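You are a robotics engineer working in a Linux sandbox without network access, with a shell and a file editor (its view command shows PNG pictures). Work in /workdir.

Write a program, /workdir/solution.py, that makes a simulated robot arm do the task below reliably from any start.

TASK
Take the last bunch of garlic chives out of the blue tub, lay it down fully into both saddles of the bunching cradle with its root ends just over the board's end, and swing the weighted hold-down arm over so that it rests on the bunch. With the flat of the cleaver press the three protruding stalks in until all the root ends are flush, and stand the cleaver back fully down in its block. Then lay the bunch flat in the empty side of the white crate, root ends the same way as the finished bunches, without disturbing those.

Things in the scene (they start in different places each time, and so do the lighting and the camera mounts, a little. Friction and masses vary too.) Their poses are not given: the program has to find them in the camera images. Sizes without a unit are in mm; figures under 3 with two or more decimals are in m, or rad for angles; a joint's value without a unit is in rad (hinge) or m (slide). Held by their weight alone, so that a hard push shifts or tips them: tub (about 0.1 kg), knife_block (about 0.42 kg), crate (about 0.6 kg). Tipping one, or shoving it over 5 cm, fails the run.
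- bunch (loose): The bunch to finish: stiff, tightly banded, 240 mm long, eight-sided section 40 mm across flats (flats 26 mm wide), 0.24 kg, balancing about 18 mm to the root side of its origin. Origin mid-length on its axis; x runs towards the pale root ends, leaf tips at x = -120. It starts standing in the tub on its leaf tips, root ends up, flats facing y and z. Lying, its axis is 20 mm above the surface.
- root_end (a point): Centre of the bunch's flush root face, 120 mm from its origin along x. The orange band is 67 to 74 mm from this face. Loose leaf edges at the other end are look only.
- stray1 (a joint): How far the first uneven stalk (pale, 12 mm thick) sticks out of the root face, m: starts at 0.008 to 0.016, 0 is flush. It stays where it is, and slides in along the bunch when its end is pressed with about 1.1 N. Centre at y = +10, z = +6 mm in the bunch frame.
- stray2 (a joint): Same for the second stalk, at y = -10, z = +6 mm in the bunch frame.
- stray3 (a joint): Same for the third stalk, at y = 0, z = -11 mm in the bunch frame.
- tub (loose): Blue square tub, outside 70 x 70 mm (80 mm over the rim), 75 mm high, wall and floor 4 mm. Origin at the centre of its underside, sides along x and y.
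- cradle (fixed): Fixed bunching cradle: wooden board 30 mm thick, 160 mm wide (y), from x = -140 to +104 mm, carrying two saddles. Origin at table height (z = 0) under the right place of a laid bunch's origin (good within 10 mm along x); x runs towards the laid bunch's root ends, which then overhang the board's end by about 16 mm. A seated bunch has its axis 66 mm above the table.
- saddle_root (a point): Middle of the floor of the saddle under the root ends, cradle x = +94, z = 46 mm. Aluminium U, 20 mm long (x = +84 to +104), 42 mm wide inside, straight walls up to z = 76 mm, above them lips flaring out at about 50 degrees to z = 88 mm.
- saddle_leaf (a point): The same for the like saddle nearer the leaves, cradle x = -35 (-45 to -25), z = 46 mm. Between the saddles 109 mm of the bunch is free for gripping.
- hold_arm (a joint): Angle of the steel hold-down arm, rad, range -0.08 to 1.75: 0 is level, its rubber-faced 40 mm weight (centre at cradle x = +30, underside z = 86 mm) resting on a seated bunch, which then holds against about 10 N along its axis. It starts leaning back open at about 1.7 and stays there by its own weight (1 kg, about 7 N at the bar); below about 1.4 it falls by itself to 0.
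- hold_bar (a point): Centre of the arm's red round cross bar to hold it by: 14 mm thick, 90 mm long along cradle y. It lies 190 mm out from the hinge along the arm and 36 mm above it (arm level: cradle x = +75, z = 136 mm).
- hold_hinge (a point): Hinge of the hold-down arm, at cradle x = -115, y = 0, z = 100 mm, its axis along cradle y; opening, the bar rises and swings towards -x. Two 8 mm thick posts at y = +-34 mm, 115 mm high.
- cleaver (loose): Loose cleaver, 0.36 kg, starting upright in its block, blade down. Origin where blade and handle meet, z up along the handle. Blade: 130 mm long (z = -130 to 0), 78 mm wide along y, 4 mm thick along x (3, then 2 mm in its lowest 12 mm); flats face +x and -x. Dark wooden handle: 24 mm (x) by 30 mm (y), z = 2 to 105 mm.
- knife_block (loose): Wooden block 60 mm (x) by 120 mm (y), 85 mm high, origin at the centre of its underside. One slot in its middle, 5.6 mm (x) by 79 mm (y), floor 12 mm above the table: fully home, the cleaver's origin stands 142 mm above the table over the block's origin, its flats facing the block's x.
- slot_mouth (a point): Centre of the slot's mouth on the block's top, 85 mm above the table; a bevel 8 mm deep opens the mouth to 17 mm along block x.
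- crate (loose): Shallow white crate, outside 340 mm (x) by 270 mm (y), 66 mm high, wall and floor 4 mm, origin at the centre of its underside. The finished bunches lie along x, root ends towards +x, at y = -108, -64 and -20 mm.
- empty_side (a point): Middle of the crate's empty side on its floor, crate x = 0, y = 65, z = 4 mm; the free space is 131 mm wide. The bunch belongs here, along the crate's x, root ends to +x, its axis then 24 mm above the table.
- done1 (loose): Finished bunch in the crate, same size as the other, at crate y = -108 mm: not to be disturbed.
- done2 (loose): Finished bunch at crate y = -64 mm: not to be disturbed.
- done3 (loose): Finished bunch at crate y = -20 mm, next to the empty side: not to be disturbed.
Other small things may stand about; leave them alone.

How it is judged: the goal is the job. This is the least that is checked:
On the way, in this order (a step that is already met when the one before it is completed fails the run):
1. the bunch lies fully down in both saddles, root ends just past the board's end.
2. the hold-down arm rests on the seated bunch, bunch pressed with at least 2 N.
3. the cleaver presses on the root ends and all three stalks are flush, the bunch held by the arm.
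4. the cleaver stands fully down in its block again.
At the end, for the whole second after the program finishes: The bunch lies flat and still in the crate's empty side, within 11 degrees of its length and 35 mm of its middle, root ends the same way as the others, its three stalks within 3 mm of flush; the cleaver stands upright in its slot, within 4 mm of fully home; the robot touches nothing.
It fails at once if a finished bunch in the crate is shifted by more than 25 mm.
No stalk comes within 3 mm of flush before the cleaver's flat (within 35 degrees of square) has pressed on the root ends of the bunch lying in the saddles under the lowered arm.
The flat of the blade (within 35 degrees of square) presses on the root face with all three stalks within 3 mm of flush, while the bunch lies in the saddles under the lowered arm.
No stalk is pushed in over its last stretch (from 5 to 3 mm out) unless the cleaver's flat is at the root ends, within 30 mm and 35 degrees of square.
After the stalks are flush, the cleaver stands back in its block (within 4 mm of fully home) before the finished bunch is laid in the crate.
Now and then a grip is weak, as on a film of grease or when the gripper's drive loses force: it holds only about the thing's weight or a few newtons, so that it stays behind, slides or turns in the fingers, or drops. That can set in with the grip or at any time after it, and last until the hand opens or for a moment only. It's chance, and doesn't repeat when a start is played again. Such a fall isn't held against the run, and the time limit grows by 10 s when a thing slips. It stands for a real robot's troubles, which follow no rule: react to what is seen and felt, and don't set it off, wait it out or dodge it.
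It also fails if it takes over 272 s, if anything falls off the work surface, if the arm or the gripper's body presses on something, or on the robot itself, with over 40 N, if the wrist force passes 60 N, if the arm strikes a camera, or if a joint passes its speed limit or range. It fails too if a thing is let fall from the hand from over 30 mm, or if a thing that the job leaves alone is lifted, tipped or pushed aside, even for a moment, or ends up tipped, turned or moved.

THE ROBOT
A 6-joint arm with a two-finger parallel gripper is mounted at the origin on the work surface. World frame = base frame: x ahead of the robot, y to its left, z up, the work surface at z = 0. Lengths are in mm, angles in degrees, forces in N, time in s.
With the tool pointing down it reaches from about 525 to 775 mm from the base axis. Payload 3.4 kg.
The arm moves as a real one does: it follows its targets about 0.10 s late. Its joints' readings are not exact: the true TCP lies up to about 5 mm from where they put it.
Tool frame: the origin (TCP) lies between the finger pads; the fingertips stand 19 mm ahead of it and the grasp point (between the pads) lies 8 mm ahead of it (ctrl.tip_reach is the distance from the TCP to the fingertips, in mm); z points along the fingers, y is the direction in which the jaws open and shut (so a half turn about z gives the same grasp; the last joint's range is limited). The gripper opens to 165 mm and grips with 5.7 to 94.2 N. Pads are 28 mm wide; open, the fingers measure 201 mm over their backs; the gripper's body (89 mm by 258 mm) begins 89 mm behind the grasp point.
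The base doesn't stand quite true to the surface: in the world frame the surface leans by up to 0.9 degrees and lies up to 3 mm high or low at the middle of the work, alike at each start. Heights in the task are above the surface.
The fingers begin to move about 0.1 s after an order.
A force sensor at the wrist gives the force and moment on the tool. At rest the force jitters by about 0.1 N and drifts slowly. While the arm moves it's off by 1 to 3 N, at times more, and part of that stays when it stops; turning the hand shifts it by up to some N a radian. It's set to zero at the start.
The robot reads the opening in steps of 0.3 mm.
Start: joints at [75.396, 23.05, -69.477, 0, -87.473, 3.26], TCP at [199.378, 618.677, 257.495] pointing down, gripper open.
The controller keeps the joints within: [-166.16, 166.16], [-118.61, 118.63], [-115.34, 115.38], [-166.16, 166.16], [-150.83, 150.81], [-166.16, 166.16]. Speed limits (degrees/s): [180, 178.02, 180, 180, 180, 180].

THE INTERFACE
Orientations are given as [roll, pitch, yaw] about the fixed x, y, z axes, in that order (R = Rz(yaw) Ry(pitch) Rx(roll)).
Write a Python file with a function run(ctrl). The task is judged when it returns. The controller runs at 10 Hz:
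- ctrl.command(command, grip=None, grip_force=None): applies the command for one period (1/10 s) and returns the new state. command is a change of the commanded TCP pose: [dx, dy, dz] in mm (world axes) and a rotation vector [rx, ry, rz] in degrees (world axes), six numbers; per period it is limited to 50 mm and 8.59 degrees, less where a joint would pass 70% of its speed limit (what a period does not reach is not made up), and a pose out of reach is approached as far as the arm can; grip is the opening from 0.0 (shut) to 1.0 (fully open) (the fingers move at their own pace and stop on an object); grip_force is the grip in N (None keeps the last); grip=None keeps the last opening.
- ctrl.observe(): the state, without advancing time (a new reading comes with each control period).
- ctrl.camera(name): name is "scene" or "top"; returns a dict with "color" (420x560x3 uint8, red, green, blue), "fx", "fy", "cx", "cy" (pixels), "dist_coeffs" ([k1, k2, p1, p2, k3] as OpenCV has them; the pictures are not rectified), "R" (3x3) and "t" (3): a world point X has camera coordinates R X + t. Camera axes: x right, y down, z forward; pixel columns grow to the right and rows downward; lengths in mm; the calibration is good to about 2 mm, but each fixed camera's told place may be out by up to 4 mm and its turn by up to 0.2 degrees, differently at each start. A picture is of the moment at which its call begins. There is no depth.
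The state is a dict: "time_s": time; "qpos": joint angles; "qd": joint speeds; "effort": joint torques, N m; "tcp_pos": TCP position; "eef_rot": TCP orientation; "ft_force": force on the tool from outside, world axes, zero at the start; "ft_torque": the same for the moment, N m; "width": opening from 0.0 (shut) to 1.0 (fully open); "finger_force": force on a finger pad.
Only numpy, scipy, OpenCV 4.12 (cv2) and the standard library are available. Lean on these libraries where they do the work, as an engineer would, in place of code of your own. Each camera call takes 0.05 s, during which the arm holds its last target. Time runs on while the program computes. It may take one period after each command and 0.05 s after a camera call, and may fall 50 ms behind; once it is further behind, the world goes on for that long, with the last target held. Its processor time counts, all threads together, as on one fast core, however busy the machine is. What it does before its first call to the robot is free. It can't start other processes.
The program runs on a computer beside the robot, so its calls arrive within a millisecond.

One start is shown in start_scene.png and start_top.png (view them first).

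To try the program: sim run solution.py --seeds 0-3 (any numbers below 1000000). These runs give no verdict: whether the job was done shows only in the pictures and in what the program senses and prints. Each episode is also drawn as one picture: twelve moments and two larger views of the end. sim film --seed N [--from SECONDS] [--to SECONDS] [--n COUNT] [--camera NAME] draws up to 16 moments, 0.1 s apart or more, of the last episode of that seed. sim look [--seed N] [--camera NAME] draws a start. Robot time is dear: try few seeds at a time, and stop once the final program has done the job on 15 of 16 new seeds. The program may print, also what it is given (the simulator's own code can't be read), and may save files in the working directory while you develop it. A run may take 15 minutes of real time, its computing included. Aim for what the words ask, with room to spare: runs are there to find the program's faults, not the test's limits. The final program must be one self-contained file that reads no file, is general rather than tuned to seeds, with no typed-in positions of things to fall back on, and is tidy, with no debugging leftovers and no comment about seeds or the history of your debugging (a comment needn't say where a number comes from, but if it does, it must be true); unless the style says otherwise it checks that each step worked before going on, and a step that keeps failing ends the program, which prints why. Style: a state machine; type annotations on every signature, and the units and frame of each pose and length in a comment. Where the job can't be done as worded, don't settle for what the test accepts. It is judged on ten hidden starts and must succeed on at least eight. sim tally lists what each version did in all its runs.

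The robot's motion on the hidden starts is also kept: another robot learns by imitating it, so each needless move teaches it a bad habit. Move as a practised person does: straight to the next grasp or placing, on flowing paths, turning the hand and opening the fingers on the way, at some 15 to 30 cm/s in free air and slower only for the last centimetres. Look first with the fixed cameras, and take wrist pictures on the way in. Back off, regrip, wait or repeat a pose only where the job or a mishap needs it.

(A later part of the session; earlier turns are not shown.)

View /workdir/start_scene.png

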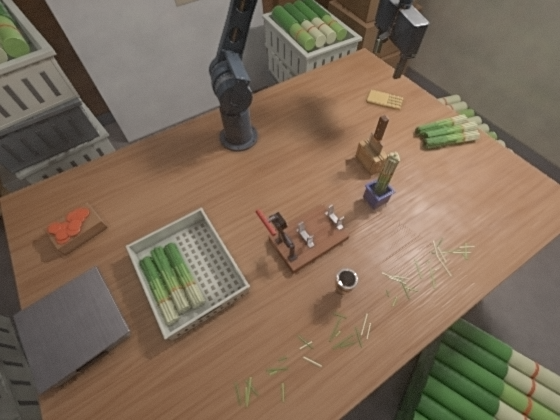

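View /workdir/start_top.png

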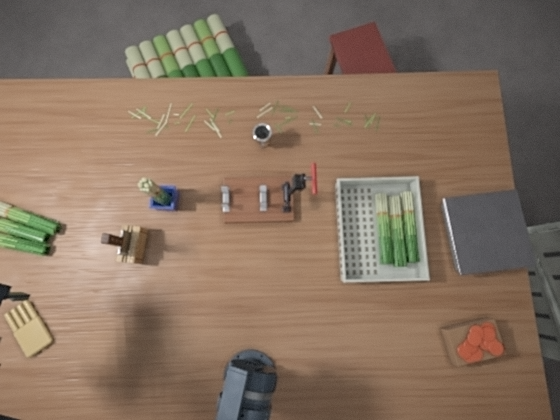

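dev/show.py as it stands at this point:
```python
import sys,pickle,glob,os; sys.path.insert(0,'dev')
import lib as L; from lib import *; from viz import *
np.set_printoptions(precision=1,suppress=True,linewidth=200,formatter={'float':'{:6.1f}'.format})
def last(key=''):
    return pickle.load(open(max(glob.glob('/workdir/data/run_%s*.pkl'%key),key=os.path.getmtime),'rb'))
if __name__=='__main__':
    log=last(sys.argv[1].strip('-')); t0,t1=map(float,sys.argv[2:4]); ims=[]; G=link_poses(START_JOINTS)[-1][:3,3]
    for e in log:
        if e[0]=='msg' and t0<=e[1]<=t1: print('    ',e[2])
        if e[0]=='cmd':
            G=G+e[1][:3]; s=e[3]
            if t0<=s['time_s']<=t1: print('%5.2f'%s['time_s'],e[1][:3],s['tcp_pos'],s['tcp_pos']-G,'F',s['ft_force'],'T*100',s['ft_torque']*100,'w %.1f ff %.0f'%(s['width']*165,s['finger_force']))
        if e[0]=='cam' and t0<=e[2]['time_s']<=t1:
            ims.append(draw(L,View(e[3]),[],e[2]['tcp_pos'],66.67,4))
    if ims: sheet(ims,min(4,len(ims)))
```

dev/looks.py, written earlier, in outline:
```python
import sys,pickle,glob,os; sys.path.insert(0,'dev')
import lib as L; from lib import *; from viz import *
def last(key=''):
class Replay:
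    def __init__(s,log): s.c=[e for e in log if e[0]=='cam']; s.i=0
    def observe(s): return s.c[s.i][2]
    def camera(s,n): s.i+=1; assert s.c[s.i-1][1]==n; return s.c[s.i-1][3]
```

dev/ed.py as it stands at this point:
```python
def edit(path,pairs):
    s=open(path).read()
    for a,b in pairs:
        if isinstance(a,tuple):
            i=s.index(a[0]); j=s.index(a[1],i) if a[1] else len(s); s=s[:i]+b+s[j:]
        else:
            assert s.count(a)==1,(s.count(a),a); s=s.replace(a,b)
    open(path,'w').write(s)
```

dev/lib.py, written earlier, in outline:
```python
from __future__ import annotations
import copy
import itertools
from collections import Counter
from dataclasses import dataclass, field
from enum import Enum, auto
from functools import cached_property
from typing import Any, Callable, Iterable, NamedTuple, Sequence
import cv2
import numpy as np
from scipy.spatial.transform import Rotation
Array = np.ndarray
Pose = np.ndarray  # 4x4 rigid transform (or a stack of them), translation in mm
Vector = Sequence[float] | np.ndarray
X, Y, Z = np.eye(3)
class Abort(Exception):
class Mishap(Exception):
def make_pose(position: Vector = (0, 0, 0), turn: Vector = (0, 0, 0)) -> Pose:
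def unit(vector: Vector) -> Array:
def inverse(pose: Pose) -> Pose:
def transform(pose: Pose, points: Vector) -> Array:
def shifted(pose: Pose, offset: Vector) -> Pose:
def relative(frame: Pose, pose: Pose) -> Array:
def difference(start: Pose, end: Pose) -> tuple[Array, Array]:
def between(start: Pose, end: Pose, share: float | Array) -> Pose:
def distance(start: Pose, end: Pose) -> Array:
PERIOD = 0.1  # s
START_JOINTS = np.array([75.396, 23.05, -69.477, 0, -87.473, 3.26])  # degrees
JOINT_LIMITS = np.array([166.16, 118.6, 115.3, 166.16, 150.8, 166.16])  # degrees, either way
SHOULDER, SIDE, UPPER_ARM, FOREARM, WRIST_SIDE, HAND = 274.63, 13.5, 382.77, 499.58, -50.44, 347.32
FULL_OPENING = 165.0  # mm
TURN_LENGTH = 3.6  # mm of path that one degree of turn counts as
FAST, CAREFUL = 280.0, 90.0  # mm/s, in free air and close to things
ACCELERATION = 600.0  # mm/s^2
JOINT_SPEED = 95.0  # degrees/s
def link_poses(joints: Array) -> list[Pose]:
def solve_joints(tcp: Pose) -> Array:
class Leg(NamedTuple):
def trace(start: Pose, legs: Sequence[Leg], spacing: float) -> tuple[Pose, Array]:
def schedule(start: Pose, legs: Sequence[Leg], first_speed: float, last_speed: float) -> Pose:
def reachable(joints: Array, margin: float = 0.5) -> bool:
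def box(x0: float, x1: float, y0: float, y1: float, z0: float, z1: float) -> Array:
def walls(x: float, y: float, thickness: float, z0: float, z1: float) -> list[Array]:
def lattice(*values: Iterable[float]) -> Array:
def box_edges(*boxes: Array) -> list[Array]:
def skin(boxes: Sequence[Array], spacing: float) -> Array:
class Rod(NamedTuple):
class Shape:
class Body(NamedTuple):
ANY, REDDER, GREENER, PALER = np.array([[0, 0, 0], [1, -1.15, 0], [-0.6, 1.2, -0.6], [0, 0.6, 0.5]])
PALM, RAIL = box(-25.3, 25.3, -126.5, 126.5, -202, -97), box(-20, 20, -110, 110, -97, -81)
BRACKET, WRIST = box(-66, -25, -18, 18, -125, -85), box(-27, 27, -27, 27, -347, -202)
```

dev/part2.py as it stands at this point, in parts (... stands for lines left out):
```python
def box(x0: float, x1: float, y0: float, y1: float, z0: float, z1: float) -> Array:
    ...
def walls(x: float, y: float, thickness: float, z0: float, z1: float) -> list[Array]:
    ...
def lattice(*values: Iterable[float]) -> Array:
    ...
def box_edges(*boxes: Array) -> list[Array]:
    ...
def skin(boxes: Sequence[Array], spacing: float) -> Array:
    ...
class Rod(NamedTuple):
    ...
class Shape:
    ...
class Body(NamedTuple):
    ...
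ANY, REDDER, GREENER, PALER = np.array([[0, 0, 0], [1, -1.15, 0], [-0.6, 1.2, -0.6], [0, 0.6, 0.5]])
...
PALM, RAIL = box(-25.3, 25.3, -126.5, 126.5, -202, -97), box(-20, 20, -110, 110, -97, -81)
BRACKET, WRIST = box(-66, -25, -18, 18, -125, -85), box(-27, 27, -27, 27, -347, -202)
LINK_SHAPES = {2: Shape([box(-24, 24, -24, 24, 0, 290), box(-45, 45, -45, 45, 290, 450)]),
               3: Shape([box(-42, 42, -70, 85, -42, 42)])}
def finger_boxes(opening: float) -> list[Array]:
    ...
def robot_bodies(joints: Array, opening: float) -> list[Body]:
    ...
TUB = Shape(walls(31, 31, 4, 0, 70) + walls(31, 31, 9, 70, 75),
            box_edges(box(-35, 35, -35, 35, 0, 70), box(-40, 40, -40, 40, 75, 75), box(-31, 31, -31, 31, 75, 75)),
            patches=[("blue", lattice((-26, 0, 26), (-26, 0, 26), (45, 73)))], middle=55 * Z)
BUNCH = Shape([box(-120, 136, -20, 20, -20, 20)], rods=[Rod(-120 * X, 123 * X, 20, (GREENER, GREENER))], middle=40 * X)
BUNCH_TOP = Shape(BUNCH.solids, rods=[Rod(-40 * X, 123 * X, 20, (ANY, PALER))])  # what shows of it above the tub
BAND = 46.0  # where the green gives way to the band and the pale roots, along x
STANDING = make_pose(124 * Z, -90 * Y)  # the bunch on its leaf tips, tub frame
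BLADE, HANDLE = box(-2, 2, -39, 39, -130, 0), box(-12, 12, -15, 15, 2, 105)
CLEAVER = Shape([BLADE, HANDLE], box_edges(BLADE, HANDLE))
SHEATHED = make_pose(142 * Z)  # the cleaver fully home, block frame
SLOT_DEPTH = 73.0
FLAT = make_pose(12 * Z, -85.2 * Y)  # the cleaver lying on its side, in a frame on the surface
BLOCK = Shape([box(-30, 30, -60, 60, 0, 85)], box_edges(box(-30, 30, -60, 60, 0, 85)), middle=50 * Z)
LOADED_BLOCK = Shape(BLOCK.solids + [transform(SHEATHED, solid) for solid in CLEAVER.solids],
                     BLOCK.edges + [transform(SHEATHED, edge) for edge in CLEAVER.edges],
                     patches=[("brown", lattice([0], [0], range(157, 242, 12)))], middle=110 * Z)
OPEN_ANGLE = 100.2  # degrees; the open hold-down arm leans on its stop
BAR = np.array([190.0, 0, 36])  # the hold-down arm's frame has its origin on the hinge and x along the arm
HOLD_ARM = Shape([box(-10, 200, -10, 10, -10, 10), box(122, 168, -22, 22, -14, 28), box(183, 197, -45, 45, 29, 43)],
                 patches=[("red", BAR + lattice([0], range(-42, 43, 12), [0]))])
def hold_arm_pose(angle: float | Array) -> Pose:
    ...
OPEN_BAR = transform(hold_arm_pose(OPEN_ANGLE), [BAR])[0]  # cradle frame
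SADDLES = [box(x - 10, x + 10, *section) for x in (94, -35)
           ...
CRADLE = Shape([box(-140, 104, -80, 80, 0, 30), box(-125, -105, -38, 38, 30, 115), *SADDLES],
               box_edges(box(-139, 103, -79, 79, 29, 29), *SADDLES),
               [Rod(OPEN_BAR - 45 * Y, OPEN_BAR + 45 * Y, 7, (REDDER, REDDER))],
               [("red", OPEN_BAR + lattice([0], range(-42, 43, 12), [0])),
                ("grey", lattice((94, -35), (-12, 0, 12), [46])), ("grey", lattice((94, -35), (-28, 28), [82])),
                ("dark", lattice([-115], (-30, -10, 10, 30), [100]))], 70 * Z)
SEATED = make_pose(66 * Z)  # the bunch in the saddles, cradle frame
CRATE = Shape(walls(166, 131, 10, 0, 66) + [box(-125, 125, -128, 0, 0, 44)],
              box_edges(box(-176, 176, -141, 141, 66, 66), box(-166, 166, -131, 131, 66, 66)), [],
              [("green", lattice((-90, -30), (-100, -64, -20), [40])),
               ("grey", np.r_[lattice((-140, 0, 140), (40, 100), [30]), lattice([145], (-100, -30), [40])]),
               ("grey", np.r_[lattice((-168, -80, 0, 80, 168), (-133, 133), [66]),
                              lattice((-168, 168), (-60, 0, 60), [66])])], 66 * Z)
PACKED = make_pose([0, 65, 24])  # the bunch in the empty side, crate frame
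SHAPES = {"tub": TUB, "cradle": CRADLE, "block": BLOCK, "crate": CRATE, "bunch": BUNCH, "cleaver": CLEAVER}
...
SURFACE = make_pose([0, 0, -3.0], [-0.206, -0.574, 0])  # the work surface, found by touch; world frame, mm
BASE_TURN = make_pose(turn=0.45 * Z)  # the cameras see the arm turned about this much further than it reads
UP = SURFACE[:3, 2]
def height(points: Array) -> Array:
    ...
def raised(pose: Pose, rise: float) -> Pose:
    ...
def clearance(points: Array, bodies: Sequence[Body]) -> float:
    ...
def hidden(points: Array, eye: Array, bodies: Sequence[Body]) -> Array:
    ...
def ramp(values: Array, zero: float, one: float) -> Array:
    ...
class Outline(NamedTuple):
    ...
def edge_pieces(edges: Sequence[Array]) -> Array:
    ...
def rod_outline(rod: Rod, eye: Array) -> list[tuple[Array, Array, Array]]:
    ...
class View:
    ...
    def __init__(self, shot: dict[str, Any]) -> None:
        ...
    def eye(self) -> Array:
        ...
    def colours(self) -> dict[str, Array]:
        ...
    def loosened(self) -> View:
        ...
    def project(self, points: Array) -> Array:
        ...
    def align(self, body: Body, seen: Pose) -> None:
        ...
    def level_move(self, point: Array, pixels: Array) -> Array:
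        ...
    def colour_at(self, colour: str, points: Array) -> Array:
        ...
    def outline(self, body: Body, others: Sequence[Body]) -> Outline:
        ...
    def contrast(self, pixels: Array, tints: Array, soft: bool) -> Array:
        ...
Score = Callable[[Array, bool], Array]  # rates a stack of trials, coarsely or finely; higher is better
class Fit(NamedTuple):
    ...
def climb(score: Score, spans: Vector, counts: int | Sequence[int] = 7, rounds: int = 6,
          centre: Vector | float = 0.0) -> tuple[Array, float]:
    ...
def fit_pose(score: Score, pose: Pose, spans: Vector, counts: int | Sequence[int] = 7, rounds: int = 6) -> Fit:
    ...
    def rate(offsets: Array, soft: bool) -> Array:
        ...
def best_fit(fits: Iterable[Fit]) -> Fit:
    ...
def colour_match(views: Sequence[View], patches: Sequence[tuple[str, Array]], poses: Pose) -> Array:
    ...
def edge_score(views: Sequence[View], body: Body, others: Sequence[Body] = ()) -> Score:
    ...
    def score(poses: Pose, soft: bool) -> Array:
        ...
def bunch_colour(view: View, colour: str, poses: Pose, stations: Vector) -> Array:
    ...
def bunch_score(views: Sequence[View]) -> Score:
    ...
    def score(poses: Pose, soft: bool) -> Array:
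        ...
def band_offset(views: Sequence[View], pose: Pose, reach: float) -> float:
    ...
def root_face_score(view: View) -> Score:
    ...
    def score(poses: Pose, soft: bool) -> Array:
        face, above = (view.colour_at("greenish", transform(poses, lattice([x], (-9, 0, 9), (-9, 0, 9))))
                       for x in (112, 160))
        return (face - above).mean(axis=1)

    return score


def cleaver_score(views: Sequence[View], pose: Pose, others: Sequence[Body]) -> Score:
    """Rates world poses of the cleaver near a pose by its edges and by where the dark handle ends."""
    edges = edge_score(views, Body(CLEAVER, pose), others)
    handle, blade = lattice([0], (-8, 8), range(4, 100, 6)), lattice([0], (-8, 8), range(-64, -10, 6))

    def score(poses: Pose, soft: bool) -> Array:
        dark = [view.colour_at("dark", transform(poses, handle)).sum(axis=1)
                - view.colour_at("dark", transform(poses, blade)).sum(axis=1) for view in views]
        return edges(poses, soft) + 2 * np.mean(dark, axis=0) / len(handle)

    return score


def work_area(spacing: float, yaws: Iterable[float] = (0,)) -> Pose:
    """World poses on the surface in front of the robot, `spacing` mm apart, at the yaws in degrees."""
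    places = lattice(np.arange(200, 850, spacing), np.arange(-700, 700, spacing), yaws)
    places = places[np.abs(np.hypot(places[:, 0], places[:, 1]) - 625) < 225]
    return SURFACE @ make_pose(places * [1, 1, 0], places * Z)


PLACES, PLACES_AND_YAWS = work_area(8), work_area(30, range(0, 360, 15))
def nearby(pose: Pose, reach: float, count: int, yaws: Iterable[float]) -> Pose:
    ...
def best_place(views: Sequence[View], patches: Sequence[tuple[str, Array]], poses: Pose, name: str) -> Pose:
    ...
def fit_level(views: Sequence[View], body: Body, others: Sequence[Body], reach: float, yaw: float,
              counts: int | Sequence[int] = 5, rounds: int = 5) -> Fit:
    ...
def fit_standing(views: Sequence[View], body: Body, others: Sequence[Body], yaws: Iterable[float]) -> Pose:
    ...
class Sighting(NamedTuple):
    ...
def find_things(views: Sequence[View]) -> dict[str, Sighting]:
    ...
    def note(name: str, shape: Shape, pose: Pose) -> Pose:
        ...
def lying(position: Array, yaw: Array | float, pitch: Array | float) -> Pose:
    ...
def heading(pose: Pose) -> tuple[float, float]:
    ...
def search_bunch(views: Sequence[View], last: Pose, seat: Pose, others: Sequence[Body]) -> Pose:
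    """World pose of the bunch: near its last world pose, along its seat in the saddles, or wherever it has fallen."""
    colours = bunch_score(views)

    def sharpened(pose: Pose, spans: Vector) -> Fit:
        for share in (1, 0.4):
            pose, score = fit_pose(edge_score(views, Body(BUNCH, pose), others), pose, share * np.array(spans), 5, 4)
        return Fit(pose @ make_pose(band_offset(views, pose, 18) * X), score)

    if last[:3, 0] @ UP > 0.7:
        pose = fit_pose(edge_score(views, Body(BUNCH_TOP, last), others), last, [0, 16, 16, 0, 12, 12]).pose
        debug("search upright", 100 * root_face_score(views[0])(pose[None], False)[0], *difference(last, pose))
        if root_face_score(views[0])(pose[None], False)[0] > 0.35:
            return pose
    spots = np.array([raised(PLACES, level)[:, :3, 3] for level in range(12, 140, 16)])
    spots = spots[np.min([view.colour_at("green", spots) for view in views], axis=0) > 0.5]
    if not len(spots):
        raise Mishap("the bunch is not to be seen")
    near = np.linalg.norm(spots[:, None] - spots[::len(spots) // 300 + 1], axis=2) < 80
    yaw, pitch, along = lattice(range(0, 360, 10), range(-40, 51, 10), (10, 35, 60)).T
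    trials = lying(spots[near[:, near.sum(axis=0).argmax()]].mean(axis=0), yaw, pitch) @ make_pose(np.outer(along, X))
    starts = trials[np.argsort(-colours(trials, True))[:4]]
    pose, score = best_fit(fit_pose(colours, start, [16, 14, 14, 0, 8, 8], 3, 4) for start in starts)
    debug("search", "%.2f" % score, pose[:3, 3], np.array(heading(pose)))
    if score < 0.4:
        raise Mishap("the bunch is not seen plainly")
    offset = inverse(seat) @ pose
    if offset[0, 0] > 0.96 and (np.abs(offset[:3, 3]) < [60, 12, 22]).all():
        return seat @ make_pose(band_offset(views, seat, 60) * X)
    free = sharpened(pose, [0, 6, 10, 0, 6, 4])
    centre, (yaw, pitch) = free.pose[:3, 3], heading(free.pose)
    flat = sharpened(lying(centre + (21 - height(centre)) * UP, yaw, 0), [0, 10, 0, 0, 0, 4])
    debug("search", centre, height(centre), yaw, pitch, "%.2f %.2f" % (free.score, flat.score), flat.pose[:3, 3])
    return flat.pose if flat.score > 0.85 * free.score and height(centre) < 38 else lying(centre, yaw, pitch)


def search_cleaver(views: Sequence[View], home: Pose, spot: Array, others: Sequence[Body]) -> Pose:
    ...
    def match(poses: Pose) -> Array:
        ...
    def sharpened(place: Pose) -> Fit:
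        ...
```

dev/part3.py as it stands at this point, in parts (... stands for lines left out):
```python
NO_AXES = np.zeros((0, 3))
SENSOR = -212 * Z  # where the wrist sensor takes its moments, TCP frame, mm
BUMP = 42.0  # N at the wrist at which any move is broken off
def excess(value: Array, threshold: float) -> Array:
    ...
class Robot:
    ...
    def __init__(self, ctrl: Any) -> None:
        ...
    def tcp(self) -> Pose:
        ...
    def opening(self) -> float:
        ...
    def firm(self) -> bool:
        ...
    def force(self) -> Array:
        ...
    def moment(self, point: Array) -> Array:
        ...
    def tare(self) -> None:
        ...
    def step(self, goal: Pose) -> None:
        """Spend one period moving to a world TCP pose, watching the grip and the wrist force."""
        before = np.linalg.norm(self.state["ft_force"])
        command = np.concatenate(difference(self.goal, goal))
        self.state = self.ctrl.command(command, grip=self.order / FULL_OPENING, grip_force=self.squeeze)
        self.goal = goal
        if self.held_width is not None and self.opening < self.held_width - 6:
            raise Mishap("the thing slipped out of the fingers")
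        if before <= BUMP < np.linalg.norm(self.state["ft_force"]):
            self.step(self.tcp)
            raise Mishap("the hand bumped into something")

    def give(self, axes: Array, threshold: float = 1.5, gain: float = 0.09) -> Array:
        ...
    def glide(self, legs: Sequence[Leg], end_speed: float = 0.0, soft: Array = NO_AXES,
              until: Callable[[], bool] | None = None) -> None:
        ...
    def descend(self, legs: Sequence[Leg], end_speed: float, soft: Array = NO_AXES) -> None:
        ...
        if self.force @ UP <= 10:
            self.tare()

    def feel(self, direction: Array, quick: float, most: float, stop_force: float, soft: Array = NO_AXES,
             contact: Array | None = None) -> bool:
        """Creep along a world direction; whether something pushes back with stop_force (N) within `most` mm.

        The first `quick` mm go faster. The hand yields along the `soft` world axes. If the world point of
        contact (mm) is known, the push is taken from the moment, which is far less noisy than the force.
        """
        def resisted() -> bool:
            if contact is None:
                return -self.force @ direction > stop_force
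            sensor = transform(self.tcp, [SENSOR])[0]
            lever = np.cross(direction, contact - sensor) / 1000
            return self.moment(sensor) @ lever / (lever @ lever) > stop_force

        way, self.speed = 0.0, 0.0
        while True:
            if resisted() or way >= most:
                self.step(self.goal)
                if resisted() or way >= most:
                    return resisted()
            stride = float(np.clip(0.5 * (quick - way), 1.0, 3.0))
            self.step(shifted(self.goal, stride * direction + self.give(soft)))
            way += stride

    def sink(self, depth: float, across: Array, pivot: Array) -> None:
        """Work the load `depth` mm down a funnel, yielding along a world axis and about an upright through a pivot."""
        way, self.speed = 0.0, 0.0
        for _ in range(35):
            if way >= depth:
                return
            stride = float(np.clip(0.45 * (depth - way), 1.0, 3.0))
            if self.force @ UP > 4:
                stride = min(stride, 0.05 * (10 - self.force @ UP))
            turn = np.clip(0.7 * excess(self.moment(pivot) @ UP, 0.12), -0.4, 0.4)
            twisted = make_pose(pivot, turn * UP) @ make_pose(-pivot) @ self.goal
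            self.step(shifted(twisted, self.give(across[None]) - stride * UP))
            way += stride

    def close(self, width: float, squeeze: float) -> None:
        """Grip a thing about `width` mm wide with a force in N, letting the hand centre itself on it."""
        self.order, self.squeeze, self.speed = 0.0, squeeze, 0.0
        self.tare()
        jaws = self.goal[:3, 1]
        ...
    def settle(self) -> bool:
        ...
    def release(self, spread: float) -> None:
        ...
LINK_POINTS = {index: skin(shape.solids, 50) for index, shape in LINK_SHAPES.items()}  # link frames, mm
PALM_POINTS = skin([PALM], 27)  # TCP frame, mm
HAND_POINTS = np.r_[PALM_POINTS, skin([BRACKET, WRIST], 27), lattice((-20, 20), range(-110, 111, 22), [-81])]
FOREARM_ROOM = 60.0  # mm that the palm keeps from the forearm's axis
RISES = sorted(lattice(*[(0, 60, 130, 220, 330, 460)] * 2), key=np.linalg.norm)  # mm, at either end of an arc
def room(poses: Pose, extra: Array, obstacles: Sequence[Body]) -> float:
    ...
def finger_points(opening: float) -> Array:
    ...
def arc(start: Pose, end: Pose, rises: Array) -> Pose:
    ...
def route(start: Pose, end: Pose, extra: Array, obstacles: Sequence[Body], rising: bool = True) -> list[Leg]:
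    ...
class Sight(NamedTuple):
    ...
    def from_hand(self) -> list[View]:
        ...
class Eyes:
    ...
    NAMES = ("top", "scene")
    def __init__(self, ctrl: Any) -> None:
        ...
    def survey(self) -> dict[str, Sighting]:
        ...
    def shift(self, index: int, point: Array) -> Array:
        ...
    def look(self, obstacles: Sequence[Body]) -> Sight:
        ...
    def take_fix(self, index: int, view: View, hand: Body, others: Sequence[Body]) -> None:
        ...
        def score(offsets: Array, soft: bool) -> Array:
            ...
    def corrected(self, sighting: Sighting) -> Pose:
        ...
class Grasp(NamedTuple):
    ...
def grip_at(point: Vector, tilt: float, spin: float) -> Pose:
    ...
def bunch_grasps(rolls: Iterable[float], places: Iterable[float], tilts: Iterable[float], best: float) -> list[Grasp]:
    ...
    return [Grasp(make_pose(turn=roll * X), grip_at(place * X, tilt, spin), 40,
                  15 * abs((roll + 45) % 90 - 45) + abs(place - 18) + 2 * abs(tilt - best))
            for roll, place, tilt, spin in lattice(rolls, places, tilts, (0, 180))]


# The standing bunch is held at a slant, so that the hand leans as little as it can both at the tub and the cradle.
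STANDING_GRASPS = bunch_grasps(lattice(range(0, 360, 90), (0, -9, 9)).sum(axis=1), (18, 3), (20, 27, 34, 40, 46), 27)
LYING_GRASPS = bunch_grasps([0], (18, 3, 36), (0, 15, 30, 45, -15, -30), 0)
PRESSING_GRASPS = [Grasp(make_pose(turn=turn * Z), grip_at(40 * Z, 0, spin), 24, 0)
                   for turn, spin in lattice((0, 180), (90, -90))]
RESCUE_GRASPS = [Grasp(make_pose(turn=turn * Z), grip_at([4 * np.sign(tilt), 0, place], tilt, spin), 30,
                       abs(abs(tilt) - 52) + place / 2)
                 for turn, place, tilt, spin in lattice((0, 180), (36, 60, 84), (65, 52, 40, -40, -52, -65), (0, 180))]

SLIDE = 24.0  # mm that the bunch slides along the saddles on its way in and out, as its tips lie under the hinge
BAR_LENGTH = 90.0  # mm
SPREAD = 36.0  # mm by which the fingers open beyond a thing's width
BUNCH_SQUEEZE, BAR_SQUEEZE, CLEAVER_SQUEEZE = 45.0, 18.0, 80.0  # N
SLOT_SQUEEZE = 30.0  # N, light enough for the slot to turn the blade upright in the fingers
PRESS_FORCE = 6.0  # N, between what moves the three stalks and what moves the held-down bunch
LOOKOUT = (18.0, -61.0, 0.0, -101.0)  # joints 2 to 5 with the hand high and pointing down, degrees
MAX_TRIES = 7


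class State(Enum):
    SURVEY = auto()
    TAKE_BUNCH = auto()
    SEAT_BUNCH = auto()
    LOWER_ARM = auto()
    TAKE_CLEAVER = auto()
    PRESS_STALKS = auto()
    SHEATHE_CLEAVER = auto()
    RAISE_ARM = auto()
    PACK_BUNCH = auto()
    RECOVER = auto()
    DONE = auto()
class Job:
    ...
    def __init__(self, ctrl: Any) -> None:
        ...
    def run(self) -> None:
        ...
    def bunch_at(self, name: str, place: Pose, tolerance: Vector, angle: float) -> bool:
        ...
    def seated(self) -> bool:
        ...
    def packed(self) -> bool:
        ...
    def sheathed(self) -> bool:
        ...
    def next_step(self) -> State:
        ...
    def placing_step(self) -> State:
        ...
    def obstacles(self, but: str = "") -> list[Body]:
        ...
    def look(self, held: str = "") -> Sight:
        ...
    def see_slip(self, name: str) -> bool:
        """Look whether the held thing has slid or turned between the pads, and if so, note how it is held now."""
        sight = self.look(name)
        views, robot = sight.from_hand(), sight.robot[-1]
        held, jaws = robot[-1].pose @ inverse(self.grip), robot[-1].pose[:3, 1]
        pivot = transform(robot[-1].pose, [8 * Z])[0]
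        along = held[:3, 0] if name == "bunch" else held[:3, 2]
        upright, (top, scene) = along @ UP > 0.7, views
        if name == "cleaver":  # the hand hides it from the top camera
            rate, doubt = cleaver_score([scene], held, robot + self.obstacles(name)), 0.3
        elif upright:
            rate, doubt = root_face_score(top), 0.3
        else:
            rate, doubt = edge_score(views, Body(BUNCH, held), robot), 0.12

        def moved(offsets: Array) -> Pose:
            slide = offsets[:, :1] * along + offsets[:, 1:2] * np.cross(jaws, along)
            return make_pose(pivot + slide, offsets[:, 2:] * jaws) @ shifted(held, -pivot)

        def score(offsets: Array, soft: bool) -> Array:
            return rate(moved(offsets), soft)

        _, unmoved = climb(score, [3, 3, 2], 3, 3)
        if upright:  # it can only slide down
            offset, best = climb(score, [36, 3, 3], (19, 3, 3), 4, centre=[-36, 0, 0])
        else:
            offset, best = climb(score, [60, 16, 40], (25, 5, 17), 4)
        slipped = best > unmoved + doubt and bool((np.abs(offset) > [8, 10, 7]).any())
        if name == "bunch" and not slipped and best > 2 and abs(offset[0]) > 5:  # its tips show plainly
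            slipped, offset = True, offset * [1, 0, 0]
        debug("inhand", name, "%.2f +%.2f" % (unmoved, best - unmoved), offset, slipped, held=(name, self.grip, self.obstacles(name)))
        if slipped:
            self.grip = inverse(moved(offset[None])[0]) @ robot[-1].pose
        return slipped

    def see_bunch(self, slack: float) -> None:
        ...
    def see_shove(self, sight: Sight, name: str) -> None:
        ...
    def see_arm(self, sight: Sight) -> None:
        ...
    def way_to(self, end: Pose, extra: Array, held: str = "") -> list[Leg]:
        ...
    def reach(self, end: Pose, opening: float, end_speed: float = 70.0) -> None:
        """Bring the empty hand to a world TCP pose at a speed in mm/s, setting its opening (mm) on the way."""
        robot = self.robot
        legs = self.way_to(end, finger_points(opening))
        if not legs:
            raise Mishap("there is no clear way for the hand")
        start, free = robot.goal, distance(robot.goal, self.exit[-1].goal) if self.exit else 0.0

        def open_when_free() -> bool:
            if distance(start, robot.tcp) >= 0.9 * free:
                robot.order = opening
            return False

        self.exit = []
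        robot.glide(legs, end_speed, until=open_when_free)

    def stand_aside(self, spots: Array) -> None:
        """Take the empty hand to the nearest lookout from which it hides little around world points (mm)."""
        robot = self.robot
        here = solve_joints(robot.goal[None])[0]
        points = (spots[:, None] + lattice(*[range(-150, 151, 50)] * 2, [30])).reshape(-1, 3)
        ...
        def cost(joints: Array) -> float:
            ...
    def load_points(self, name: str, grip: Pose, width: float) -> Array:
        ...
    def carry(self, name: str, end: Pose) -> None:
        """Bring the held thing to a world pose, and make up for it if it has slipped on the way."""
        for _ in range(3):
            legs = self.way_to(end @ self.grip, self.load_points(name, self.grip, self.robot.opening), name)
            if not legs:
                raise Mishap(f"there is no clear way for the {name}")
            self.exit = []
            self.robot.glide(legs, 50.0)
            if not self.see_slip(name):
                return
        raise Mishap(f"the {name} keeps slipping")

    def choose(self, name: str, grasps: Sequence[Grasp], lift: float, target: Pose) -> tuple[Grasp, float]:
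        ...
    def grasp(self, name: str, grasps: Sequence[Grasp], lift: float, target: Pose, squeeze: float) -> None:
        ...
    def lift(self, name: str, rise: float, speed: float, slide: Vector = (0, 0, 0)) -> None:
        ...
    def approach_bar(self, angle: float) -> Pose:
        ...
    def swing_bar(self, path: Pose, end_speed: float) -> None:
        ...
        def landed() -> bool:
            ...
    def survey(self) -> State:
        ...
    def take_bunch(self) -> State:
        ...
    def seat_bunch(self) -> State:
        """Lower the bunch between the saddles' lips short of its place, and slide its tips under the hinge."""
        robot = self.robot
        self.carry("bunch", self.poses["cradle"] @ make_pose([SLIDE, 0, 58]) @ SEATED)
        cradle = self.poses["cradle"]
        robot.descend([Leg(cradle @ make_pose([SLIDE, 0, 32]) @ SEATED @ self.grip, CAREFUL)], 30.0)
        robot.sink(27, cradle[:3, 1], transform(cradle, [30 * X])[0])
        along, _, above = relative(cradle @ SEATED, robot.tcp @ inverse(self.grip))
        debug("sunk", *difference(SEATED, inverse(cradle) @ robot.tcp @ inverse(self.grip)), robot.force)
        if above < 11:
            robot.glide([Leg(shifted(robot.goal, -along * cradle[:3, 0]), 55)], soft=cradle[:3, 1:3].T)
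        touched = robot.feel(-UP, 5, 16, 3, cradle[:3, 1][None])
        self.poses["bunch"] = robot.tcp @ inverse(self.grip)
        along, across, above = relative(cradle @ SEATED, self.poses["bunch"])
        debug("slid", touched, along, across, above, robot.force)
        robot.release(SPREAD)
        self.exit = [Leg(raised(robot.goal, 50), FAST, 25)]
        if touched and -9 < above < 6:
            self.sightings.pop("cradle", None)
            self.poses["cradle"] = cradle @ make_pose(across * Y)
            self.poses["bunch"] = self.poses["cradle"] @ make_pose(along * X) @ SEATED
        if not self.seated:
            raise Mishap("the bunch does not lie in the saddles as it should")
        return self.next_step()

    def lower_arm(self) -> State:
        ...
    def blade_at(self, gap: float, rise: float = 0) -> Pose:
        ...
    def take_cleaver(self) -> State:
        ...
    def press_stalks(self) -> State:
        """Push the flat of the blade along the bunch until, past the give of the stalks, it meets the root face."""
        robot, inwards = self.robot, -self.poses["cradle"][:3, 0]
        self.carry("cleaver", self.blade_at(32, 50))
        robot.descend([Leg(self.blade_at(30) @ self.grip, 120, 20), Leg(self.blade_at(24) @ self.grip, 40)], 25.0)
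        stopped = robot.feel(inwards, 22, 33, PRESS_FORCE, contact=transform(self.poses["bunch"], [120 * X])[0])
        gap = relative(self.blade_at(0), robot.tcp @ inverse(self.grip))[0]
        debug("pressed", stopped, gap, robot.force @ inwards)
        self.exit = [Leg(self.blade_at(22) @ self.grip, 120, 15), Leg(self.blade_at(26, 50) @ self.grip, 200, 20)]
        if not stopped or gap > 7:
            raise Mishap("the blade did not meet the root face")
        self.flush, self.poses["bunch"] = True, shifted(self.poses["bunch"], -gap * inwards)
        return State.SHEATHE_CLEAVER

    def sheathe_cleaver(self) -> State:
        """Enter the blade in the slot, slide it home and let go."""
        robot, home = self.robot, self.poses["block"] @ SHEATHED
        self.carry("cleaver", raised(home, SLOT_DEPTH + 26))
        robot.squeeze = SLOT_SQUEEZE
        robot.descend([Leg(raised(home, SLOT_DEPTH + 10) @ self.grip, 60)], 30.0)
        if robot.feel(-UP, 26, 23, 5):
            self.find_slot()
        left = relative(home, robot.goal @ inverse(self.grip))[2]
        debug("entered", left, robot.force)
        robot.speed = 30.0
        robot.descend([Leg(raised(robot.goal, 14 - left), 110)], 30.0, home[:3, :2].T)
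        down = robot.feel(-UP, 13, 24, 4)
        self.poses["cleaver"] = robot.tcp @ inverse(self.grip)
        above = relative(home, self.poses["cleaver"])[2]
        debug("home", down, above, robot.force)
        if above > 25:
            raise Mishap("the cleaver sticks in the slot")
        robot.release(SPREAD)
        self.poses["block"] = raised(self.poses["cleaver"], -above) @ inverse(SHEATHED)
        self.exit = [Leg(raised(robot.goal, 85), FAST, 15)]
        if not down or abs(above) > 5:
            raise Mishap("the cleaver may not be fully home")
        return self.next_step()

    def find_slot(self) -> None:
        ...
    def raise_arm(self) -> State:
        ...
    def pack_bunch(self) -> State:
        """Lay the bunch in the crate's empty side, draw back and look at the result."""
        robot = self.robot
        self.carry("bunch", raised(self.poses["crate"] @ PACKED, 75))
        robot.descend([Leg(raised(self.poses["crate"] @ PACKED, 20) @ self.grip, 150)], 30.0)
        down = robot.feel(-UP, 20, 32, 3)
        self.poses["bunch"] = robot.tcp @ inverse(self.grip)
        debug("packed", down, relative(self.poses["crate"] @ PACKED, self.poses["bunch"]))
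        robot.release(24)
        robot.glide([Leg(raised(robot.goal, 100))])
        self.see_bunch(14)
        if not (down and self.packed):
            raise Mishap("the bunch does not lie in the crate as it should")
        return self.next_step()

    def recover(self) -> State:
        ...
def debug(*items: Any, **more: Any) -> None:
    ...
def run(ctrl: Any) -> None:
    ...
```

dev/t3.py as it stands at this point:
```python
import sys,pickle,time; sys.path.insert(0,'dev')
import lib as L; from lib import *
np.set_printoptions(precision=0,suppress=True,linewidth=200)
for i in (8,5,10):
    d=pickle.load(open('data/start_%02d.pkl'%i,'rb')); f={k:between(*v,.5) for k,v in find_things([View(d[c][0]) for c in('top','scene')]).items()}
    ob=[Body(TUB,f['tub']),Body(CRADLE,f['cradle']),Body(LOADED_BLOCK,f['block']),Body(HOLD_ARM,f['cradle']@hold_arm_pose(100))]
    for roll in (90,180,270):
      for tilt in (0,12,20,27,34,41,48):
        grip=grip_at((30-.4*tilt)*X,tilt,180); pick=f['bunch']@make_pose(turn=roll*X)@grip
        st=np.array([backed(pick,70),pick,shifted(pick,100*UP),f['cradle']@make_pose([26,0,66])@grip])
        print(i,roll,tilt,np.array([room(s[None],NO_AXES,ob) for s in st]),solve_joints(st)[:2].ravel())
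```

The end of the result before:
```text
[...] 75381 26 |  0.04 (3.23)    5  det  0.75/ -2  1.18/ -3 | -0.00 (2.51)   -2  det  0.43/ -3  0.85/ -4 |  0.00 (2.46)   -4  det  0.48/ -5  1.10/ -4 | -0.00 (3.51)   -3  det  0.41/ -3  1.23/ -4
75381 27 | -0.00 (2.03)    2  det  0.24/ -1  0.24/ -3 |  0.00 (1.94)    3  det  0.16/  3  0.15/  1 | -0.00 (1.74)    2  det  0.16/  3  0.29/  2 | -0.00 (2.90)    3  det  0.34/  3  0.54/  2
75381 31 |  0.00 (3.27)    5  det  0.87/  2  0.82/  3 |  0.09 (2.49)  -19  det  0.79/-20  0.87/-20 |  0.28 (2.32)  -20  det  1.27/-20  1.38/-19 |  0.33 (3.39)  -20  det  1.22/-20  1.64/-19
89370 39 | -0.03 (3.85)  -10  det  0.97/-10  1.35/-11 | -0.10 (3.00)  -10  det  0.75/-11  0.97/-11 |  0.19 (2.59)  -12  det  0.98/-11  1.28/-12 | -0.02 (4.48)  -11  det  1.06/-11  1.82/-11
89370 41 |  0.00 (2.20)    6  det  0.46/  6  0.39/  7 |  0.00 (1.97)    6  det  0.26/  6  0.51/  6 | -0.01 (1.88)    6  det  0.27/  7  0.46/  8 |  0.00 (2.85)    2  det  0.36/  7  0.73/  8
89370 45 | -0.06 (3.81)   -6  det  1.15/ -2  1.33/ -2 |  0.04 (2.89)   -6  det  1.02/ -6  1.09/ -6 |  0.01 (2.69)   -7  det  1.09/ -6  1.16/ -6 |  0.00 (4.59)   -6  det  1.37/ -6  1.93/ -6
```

```bash
cd /workdir; python3 dev/show.py 110079 24.7 26.8 | grep -v corrected; python3 dev/show.py 110079 29.8 33.1 | grep -v corrected; cat > dev/home.py <<'E'
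import sys; sys.path.insert(0,'dev')
from looks import *
# height of the cleaver over its block in the last pictures, against the first ones
for key in sys.argv[1:]:
    log=last(key); R=list(replay(log)); eyes,S=R[-1][3:]; out=[]
    for vs in (eyes.first,R[-1][1].views):
        for v in vs: v.shift=np.zeros(2)
        P=S['block'].pose; r=[]
        for v in vs:
            b=fit_level([v],Body(LOADED_BLOCK,P),[],8,4,9,7).pose
            b=fit_level([v],Body(BLOCK,b),[Body(CLEAVER,b@SHEATHED)],1,1,5,6).pose; h=b@SHEATHED
            c=fit_pose(edge_score([v],Body(CLEAVER,h),[Body(BLOCK,b)]),h,[0,0,5,0,0,0],11).pose; r+=[relative(h,c)[2],*relative(P,b)[:2]]
        out.append(r)
    print(key,np.array(out[1])-out[0])
E
python3 dev/home.py 110079 89370 114053
```

```text
24.77 [   0.0   -0.0   -2.9] [ 637.0  286.4  197.3] [  -0.5    0.5    2.8] F [   2.2    1.9   -0.1] T*100 [  -3.3    3.4    1.0] w 60.1 ff 0
24.88 [   0.0   -0.0   -2.1] [ 637.1  286.4  194.3] [  -0.4    0.6    2.0] F [   2.1    1.6   -0.1] T*100 [  -3.6    3.6    1.9] w 60.1 ff 0
24.98 [   0.0    0.0    0.0] [ 637.3  286.5  192.7] [  -0.2    0.6    0.3] F [   2.0    1.8   -0.0] T*100 [  -3.3    3.9    1.4] w 60.1 ff 0
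25.07 [   0.0    0.0    0.0] [ 637.3  286.5  192.5] [  -0.3    0.6    0.1] F [   1.7    1.7    0.1] T*100 [  -3.6    4.0    1.5] w 43.7 ff 0
25.18 [   0.0    0.0    0.0] [ 637.3  286.6  192.4] [  -0.2    0.7    0.1] F [  -0.4    2.6    0.2] T*100 [ -12.7   28.2    3.8] w 23.9 ff 79
25.27 [  -0.0    0.8   -0.0] [ 637.3  286.6  192.5] [  -0.1   -0.1    0.1] F [   1.7    1.5    0.7] T*100 [ -15.1   -2.6    1.8] w 23.9 ff 79
     close 23.9 78.8 [-0.4 -0.2  0.8]
25.38 [  -0.0    0.0    3.1] [ 637.3  286.5  192.5] [  -0.1   -0.1   -3.0] F [   1.8    1.4    0.6] T*100 [ -11.6   -1.1    2.7] w 23.9 ff 79
25.48 [  -0.1    0.0    6.1] [ 637.4  286.6  192.5] [   0.1   -0.1   -9.0] F [   1.7    1.0   -3.1] T*100 [ -14.1    5.4    1.6] w 23.9 ff 79
25.57 [  -0.1    0.0    7.0] [ 636.6  286.1  196.1] [  -0.7   -0.6  -12.4] F [   2.5    2.1   -4.5] T*100 [   7.5  -22.2    3.8] w 23.9 ff 79
25.68 [  -0.1    0.0    7.0] [ 636.6  286.1  203.1] [  -0.6   -0.6  -12.4] F [   1.9    2.0   -3.7] T*100 [   0.4  -11.9    2.9] w 23.9 ff 79
25.77 [  -0.1    0.0    7.0] [ 636.8  286.2  210.0] [  -0.3   -0.5  -12.4] F [   1.8    1.7   -3.4] T*100 [   6.2    0.3    3.1] w 23.9 ff 79
25.88 [  -0.1    0.0    7.0] [ 636.9  286.3  217.2] [  -0.2   -0.5  -12.3] F [   2.3    2.1   -4.3] T*100 [  11.8    3.7    3.9] w 23.9 ff 79
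25.98 [  -0.1    0.0    7.0] [ 637.0  286.3  226.1] [  -0.0   -0.5  -10.3] F [   2.0    1.4   -3.9] T*100 [  -3.3    3.0    1.5] w 23.9 ff 79
26.07 [  -0.1    0.0    7.0] [ 637.0  286.3  235.1] [   0.0   -0.5   -8.3] F [   1.5    2.4   -2.9] T*100 [  -6.4   35.2    2.1] w 23.9 ff 79
26.18 [  -0.1    0.0    7.0] [ 636.9  286.3  243.0] [   0.0   -0.5   -7.4] F [   0.8    1.2   -3.6] T*100 [  -7.2   43.9    2.8] w 23.9 ff 79
26.27 [  -0.1    0.0    7.0] [ 636.9  286.3  250.4] [   0.1   -0.5   -7.0] F [   0.3    1.4   -4.0] T*100 [  -5.5   41.9    2.2] w 23.9 ff 79
26.38 [  -0.1    0.0    7.0] [ 636.9  286.3  257.6] [   0.2   -0.6   -6.7] F [   1.3    1.5   -4.0] T*100 [  -6.4   44.2    2.0] w 23.9 ff 79
     fix top [635.8 286.9 377.6] [ 1.2 -1.7] 2.5 54
     fix scene [635.8 286.8 381.1] [1.8 0.5] 3.8 88
     inhand cleaver 5.27 +-0.00 [ 0.9 -1.4 -2.3] False
     drawn 40.7
     == PRESS_STALKS
26.57 [  -0.1    0.0   10.4] [ 637.3  286.5  266.7] [   0.6   -0.4   -8.0] F [   2.6    1.5   -5.4] T*100 [   0.2   -1.4    2.3] w 23.9 ff 79
26.68 [  -0.2   -0.1   15.4] [ 636.4  286.0  276.2] [  -0.1   -0.8  -13.9] F [   2.2    1.6   -4.5] T*100 [  -5.2    6.5    1.7] w 23.9 ff 79
26.77 [  -0.3   -5.3   12.4] [ 636.4  286.0  291.7] [   0.3    4.5  -10.9] F [   2.1    1.4   -1.9] T*100 [  -0.9    0.8    1.9] w 23.9 ff 79
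29.88 [  -0.1   -1.0    0.0] [ 627.5  102.8  212.9] [  -0.1    1.7   -0.2] F [   2.7    5.2   -4.3] T*100 [ 118.7  -13.2    2.9] w 23.9 ff 79
29.98 [  -0.1   -1.0    0.0] [ 627.4  102.2  212.9] [  -0.0    2.0   -0.1] F [   1.9    9.9   -4.6] T*100 [ 275.3    8.5    4.5] w 23.9 ff 79
30.07 [   0.0    0.0    0.0] [ 627.4  101.7  212.9] [  -0.1    1.6   -0.1] F [   2.3    9.5   -4.7] T*100 [ 271.7    2.6    3.3] w 23.9 ff 79
     pressed True -1.3 -7.4
     == SHEATHE_CLEAVER
30.18 [   0.3    2.9   -0.0] [ 627.3  101.7  212.9] [  -0.5   -1.4   -0.1] F [   2.3    9.7   -4.9] T*100 [ 267.7    1.8    4.0] w 23.9 ff 79
30.27 [   0.9    8.5    0.1] [ 627.3  101.8  212.9] [  -1.4   -9.8   -0.2] F [   2.8    7.6   -4.5] T*100 [ 231.2   -5.4    8.8] w 23.9 ff 79
30.38 [   1.1   10.3    4.0] [ 627.8  106.1  214.1] [  -2.0  -15.8   -3.0] F [   2.3   -0.2   -4.7] T*100 [ -25.0   10.6    0.6] w 23.9 ff 79
30.48 [   0.4    4.4   11.2] [ 630.4  116.5  219.7] [   0.2   -9.8   -8.6] F [   2.3    2.4   -4.2] T*100 [   5.0   -2.1    1.8] w 23.9 ff 79
30.57 [  -0.0    1.5   17.7] [ 630.1  123.7  230.5] [  -0.0   -4.1  -15.4] F [   2.9    2.3   -5.2] T*100 [   5.2    5.5    1.9] w 23.9 ff 79
30.68 [  -0.0    1.6   18.3] [ 630.4  127.1  246.6] [   0.3   -2.3  -17.7] F [   3.0    2.5   -3.2] T*100 [  -1.1    3.7    1.6] w 23.9 ff 79
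30.77 [   0.1    5.6   14.5] [ 630.8  129.5  263.5] [   0.6   -5.5  -15.3] F [   2.3    0.9   -2.7] T*100 [ -12.7    4.7    1.0] w 23.9 ff 79
30.88 [   0.4   14.6   13.5] [ 631.1  135.7  279.9] [   0.4  -13.9  -12.3] F [   2.3   -0.4   -3.2] T*100 [ -24.4    7.1    1.8] w 23.9 ff 79
30.98 [   0.8   22.4   11.6] [ 631.6  149.8  294.3] [   0.1  -22.1   -9.4] F [   2.4    0.2   -3.1] T*100 [ -24.5    6.2    0.5] w 23.9 ff 79
31.07 [   0.9   24.6    7.8] [ 632.4  171.4  305.8] [   0.1  -25.1   -5.8] F [   1.5    1.9   -3.8] T*100 [ -11.7    4.8    1.6] w 23.9 ff 79
31.18 [   0.9   22.6    4.1] [ 633.4  195.8  313.5] [   0.1  -23.3   -2.1] F [   2.8    3.2   -4.3] T*100 [  -1.2    4.2    1.5] w 23.9 ff 79
31.27 [   0.8   20.1    1.2] [ 634.1  218.9  317.5] [   0.1  -20.4    0.6] F [   2.3    1.7   -3.1] T*100 [   1.9    5.5    2.6] w 23.9 ff 79
31.38 [   0.7   17.3   -1.3] [ 634.8  239.2  318.7] [   0.1  -17.4    3.1] F [   3.3    3.1   -3.1] T*100 [   2.7    4.5    2.8] w 23.9 ff 79
31.48 [   0.6   14.0   -3.9] [ 635.5  256.1  317.0] [   0.2  -14.4    5.3] F [   1.7    2.3   -1.9] T*100 [  -0.0    3.8    2.0] w 23.9 ff 79
31.57 [   0.5    9.9   -6.4] [ 635.6  270.0  312.4] [  -0.2  -10.5    7.1] F [   2.2    1.6   -3.4] T*100 [   9.0   -2.8    1.6] w 23.9 ff 79
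31.68 [   0.3    4.8   -7.7] [ 633.5  279.0  305.3] [  -2.5   -6.3    7.7] F [   0.5    2.5   -5.0] T*100 [  -5.0   32.4    2.2] w 23.9 ff 79
31.77 [   0.1    1.1   -6.2] [ 636.0  285.0  300.7] [  -0.2   -1.4    9.2] F [   2.4    2.8   -2.7] T*100 [  12.2   -5.8    2.8] w 23.9 ff 79
     fix top [634.8 285.5 420.6] [ 1.3 -1.9] 2.4 54
     fix scene [635.4 286.7 418.2] [1.8 0.6] 3.9 88
     inhand cleaver 5.08 +-0.01 [ 0.9 -1.4 -2.1] False
31.98 [   0.1   -0.0   -5.7] [ 636.5  286.3  292.3] [   0.3   -0.1    6.6] F [   1.9    1.2   -2.5] T*100 [  -9.6    8.5    1.8] w 23.9 ff 30
32.08 [   0.1   -0.0   -5.9] [ 636.8  286.5  286.2] [   0.5    0.1    6.3] F [   1.8    1.6   -3.4] T*100 [   0.0    3.0    1.4] w 23.9 ff 30
32.17 [   0.0   -0.0   -4.5] [ 636.4  286.2  279.2] [   0.0   -0.1    3.7] F [   1.5    1.3   -3.2] T*100 [  -2.0    0.9    1.4] w 23.9 ff 30
32.27 [   0.0   -0.0   -3.0] [ 636.1  286.1  273.9] [  -0.2   -0.2    1.5] F [   1.6    1.4   -4.1] T*100 [  -4.0    4.0    1.3] w 23.9 ff 30
32.38 [   0.0   -0.0   -3.0] [ 636.2  286.2  270.5] [  -0.1   -0.1    1.0] F [   1.5    1.4   -3.8] T*100 [  -2.4    2.5    0.9] w 23.9 ff 30
32.48 [   0.0   -0.0   -3.0] [ 636.4  286.3  267.6] [   0.0   -0.0    1.1] F [   2.2    1.8   -3.2] T*100 [  -1.3  -13.2    1.4] w 23.9 ff 30
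32.58 [   0.0   -0.0   -3.0] [ 636.6  286.4  264.5] [   0.2    0.1    1.0] F [   2.2    1.3   -3.2] T*100 [  -2.9  -18.8    1.4] w 23.9 ff 30
32.67 [   0.0   -0.0   -3.0] [ 636.6  286.3  261.4] [   0.1    0.1    0.9] F [   2.8    1.9   -3.3] T*100 [  -0.8  -27.2    1.3] w 23.9 ff 30
32.77 [   0.0   -0.0   -3.0] [ 636.6  286.4  258.4] [   0.1    0.1    0.9] F [   2.6    2.0   -3.2] T*100 [  -1.5  -33.3    1.4] w 23.9 ff 30
32.88 [   0.0   -0.0   -3.0] [ 636.6  286.4  255.4] [   0.1    0.1    0.9] F [   3.1    1.8   -3.2] T*100 [   0.6  -39.9    0.8] w 23.9 ff 30
32.98 [   0.0   -0.0   -2.5] [ 636.5  286.4  252.5] [  -0.0    0.1    0.5] F [   2.8    2.1   -3.3] T*100 [  20.2  -30.3    0.8] w 23.9 ff 30
33.08 [   0.0    0.0    0.0] [ 636.4  286.3  251.0] [  -0.2    0.0   -0.9] F [   2.6    2.0   -3.5] T*100 [  13.9  -29.4   -0.1] w 23.9 ff 30
     entered 59.5 [ 1.1  0.7 -0.3]
110079 [ 2.1 -1.5  0.  -0.5 -1.4  0.1]
89370 [ 3.8 -0.9 -0.3  0.5 -0.7 -0.9]
114053 [-3.3 -0.7  0.1  5.1 -6.3 -2.5]
```

```bash
cd /workdir; python3 - <<'E'
import sys; sys.path.insert(0,'dev')
from ed import edit
edit('dev/part2.py',[
(('def cleaver_score','def work_area'),''),
('''    spots = np.array([raised(PLACES, level)[:, :3, 3] for level in range(12, 140, 16)])
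''','''    spots = transform(SURFACE, lattice(range(12, 140, 16), range(-750, 750, 10), range(50, 950, 10))[:, ::-1])
    spots = spots.reshape(8, -1, 3)
'''),
])
edit('dev/part3.py',[
('rate, doubt = cleaver_score([scene], held, robot + self.obstacles(name)), 0.3','rate, doubt = edge_score([scene], Body(CLEAVER, held), robot + self.obstacles(name)), 0.25'),
('(np.abs(offset) > [8, 10, 7])','(np.abs(offset) > [13, 12, 9])'),
(('        way, self.speed = 0.0, 0.0\n        while True','    def sink('),'''        way, self.speed = 0.0, 0.0
        while True:
            if resisted():
                self.step(self.goal)
                if resisted():
                    return True
            if way >= most:
                return False
            stride = float(np.clip(max(0.5 * (quick - way), 0.3 * (way - quick - 10)), 1.0, 3.0))
            self.step(shifted(self.goal, stride * direction + self.give(soft)))
            way += stride

    def set_down(self, expected: float, stop_force: float, soft: Array = NO_AXES) -> None:
        """Lower the load until it is borne with a force in N, which should be after about `expected` mm."""
        if not self.feel(-UP, expected, expected + 70, stop_force, soft):
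            raise Mishap("nothing bears the load")

'''),
('''        The first `quick` mm go faster. The hand yields along the `soft` world axes. If the world point of
''','''        It goes slowest around `quick` mm. The hand yields along the `soft` world axes. If the world point of
'''),
('before = np.linalg.norm(self.state["ft_force"])','before = np.linalg.norm(self.force)'),
('if before <= BUMP < np.linalg.norm(self.state["ft_force"]):','if before <= BUMP < np.linalg.norm(self.force):'),
('''        self.exit = []
        robot.glide(legs, end_speed''','''        self.exit = []
        robot.tare()
        robot.glide(legs, end_speed'''),
('45.0, 18.0, 80.0','45.0, 14.0, 80.0'),
('touched = robot.feel(-UP, 5, 16, 3, cradle[:3, 1][None])','robot.set_down(5, 3, cradle[:3, 1][None])'),
('debug("slid", touched, ','debug("slid", '),
('if touched and -9 < above < 6:','if -9 < above < 6:'),
('down = robot.feel(-UP, 13, 24, 4)','robot.set_down(13, 4)'),
('debug("home", down, ','debug("home", '),
('if not down or abs(above) > 5:','if abs(above) > 6:'),
('down = robot.feel(-UP, 20, 32, 3)','robot.set_down(20, 3)'),
('debug("packed", down, ','debug("packed", '),
('if not (down and self.packed):','if not self.packed:'),
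('(0, 15, 30, 45, -15, -30), 0)','(0, 15, -15, 30, -30, 45, -45), 0)'),
('robot.feel(inwards, 22, 33,','robot.feel(inwards, 22, 34,'),
])
E
cat dev/core.py dev/part2.py dev/part3.py > dev/lib.py
cat > dev/resc.py <<'E'
import sys,pickle,time; sys.path.insert(0,'dev')
import lib as L; from lib import *
class Fake:
    def __init__(s,d): s.d=d
    def observe(s): return dict(qpos=START_JOINTS,width=1,ft_force=np.zeros(3),ft_torque=np.zeros(3),finger_force=0,time_s=0)
    def camera(s,n): return s.d[n][0]
for i in (0,1):
    j=Job(Fake(pickle.load(open('data/start_%02d.pkl'%i,'rb')))); j.survey(); j.robot.goal=link_poses(np.r_[65,LOOKOUT,0])[-1]
    print('block',j.poses['block'][:3,3].round(),heading(j.poses['block'])[0],'tub',j.poses['tub'][:3,3].round())
    bunch=j.poses['bunch']; home=j.poses['cleaver']
    for name in ('cleaver','bunch'):
      for xy in ((400,200),(480,200),(560,190),(700,200),(540,450),(730,350),(350,-150),(450,-180)):
        line=''; t=time.time()
        for yaw in range(0,360,30):
            j.poses['bunch']=j.poses['cradle']@SEATED; j.poses['cleaver']=home; j.arm_angle=0 if name=='cleaver' else OPEN_ANGLE
            P=SURFACE@make_pose([*xy,0],yaw*Z); j.poses[name]=P@(FLAT if name=='cleaver' else make_pose(21*Z))
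            if clearance(transform(j.poses[name],skin(SHAPES[name].solids,10))+2*UP,j.obstacles(name))<0.1: line+=' '; continue
            try: j.choose(name,RESCUE_GRASPS if name=='cleaver' else LYING_GRASPS,65,home if name=='cleaver' else j.poses['cradle']@make_pose(SLIDE*X)@SEATED if xy[1]>0 else j.poses['crate']@PACKED); line+='O'
            except Abort: line+='.'
        print(name,xy,line,'%.1f'%((time.time()-t)/12))
E
python3 dev/resc.py
```

```text
block [640. 287.   2.] 103.06042480468749 tub [459. 374.   0.]
cleaver (400, 200) ....OOOOOO.. 0.0
cleaver (480, 200) .  .OO.OOO . 0.1
cleaver (560, 190) .   ....   . 0.0
cleaver (700, 200) ..    ..     0.0
cleaver (540, 450) .  .OOO  OOO 0.1
cleaver (730, 350) .  ...    OO 0.1
cleaver (350, -150) ...OOOOO   . 0.0
cleaver (450, -180)      ..      0.0
bunch (400, 200) OOOOOOOOOOOO 0.1
bunch (480, 200) O OO OO OO O 0.1
bunch (560, 190) O    .O    O 0.0
bunch (700, 200) O.O   O.     0.1
bunch (540, 450) O  OOOO  OOO 0.1
bunch (730, 350) O  OO.O  OOO 0.1
bunch (350, -150) O.......   O 0.0
bunch (450, -180) O    OO      0.0
block [428. 390.  -0.] 82.27838134765624 tub [593. 286.   2.]
cleaver (400, 200) .........O.  0.1
cleaver (480, 200) .  . .. .    0.0
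cleaver (560, 190) .     .      0.0
cleaver (700, 200) .. .  .   .  0.0
cleaver (540, 450) .  ...     O 0.0
cleaver (730, 350) ...O..  ..OO 0.0
cleaver (350, -150) ...O..OOO  . 0.1
cleaver (450, -180) .   ...    . 0.0
bunch (400, 200) OOOOOOOOOOO  0.1
bunch (480, 200) O  O  O OO   0.0
bunch (560, 190) OO    O      0.0
bunch (700, 200) O  O  O  O   0.0
bunch (540, 450) .  OOOO   OO 0.1
bunch (730, 350) O OOOOO OOOO 0.0
bunch (350, -150) OO. OOO..  O 0.0
bunch (450, -180) O    OO    O 0.0
```

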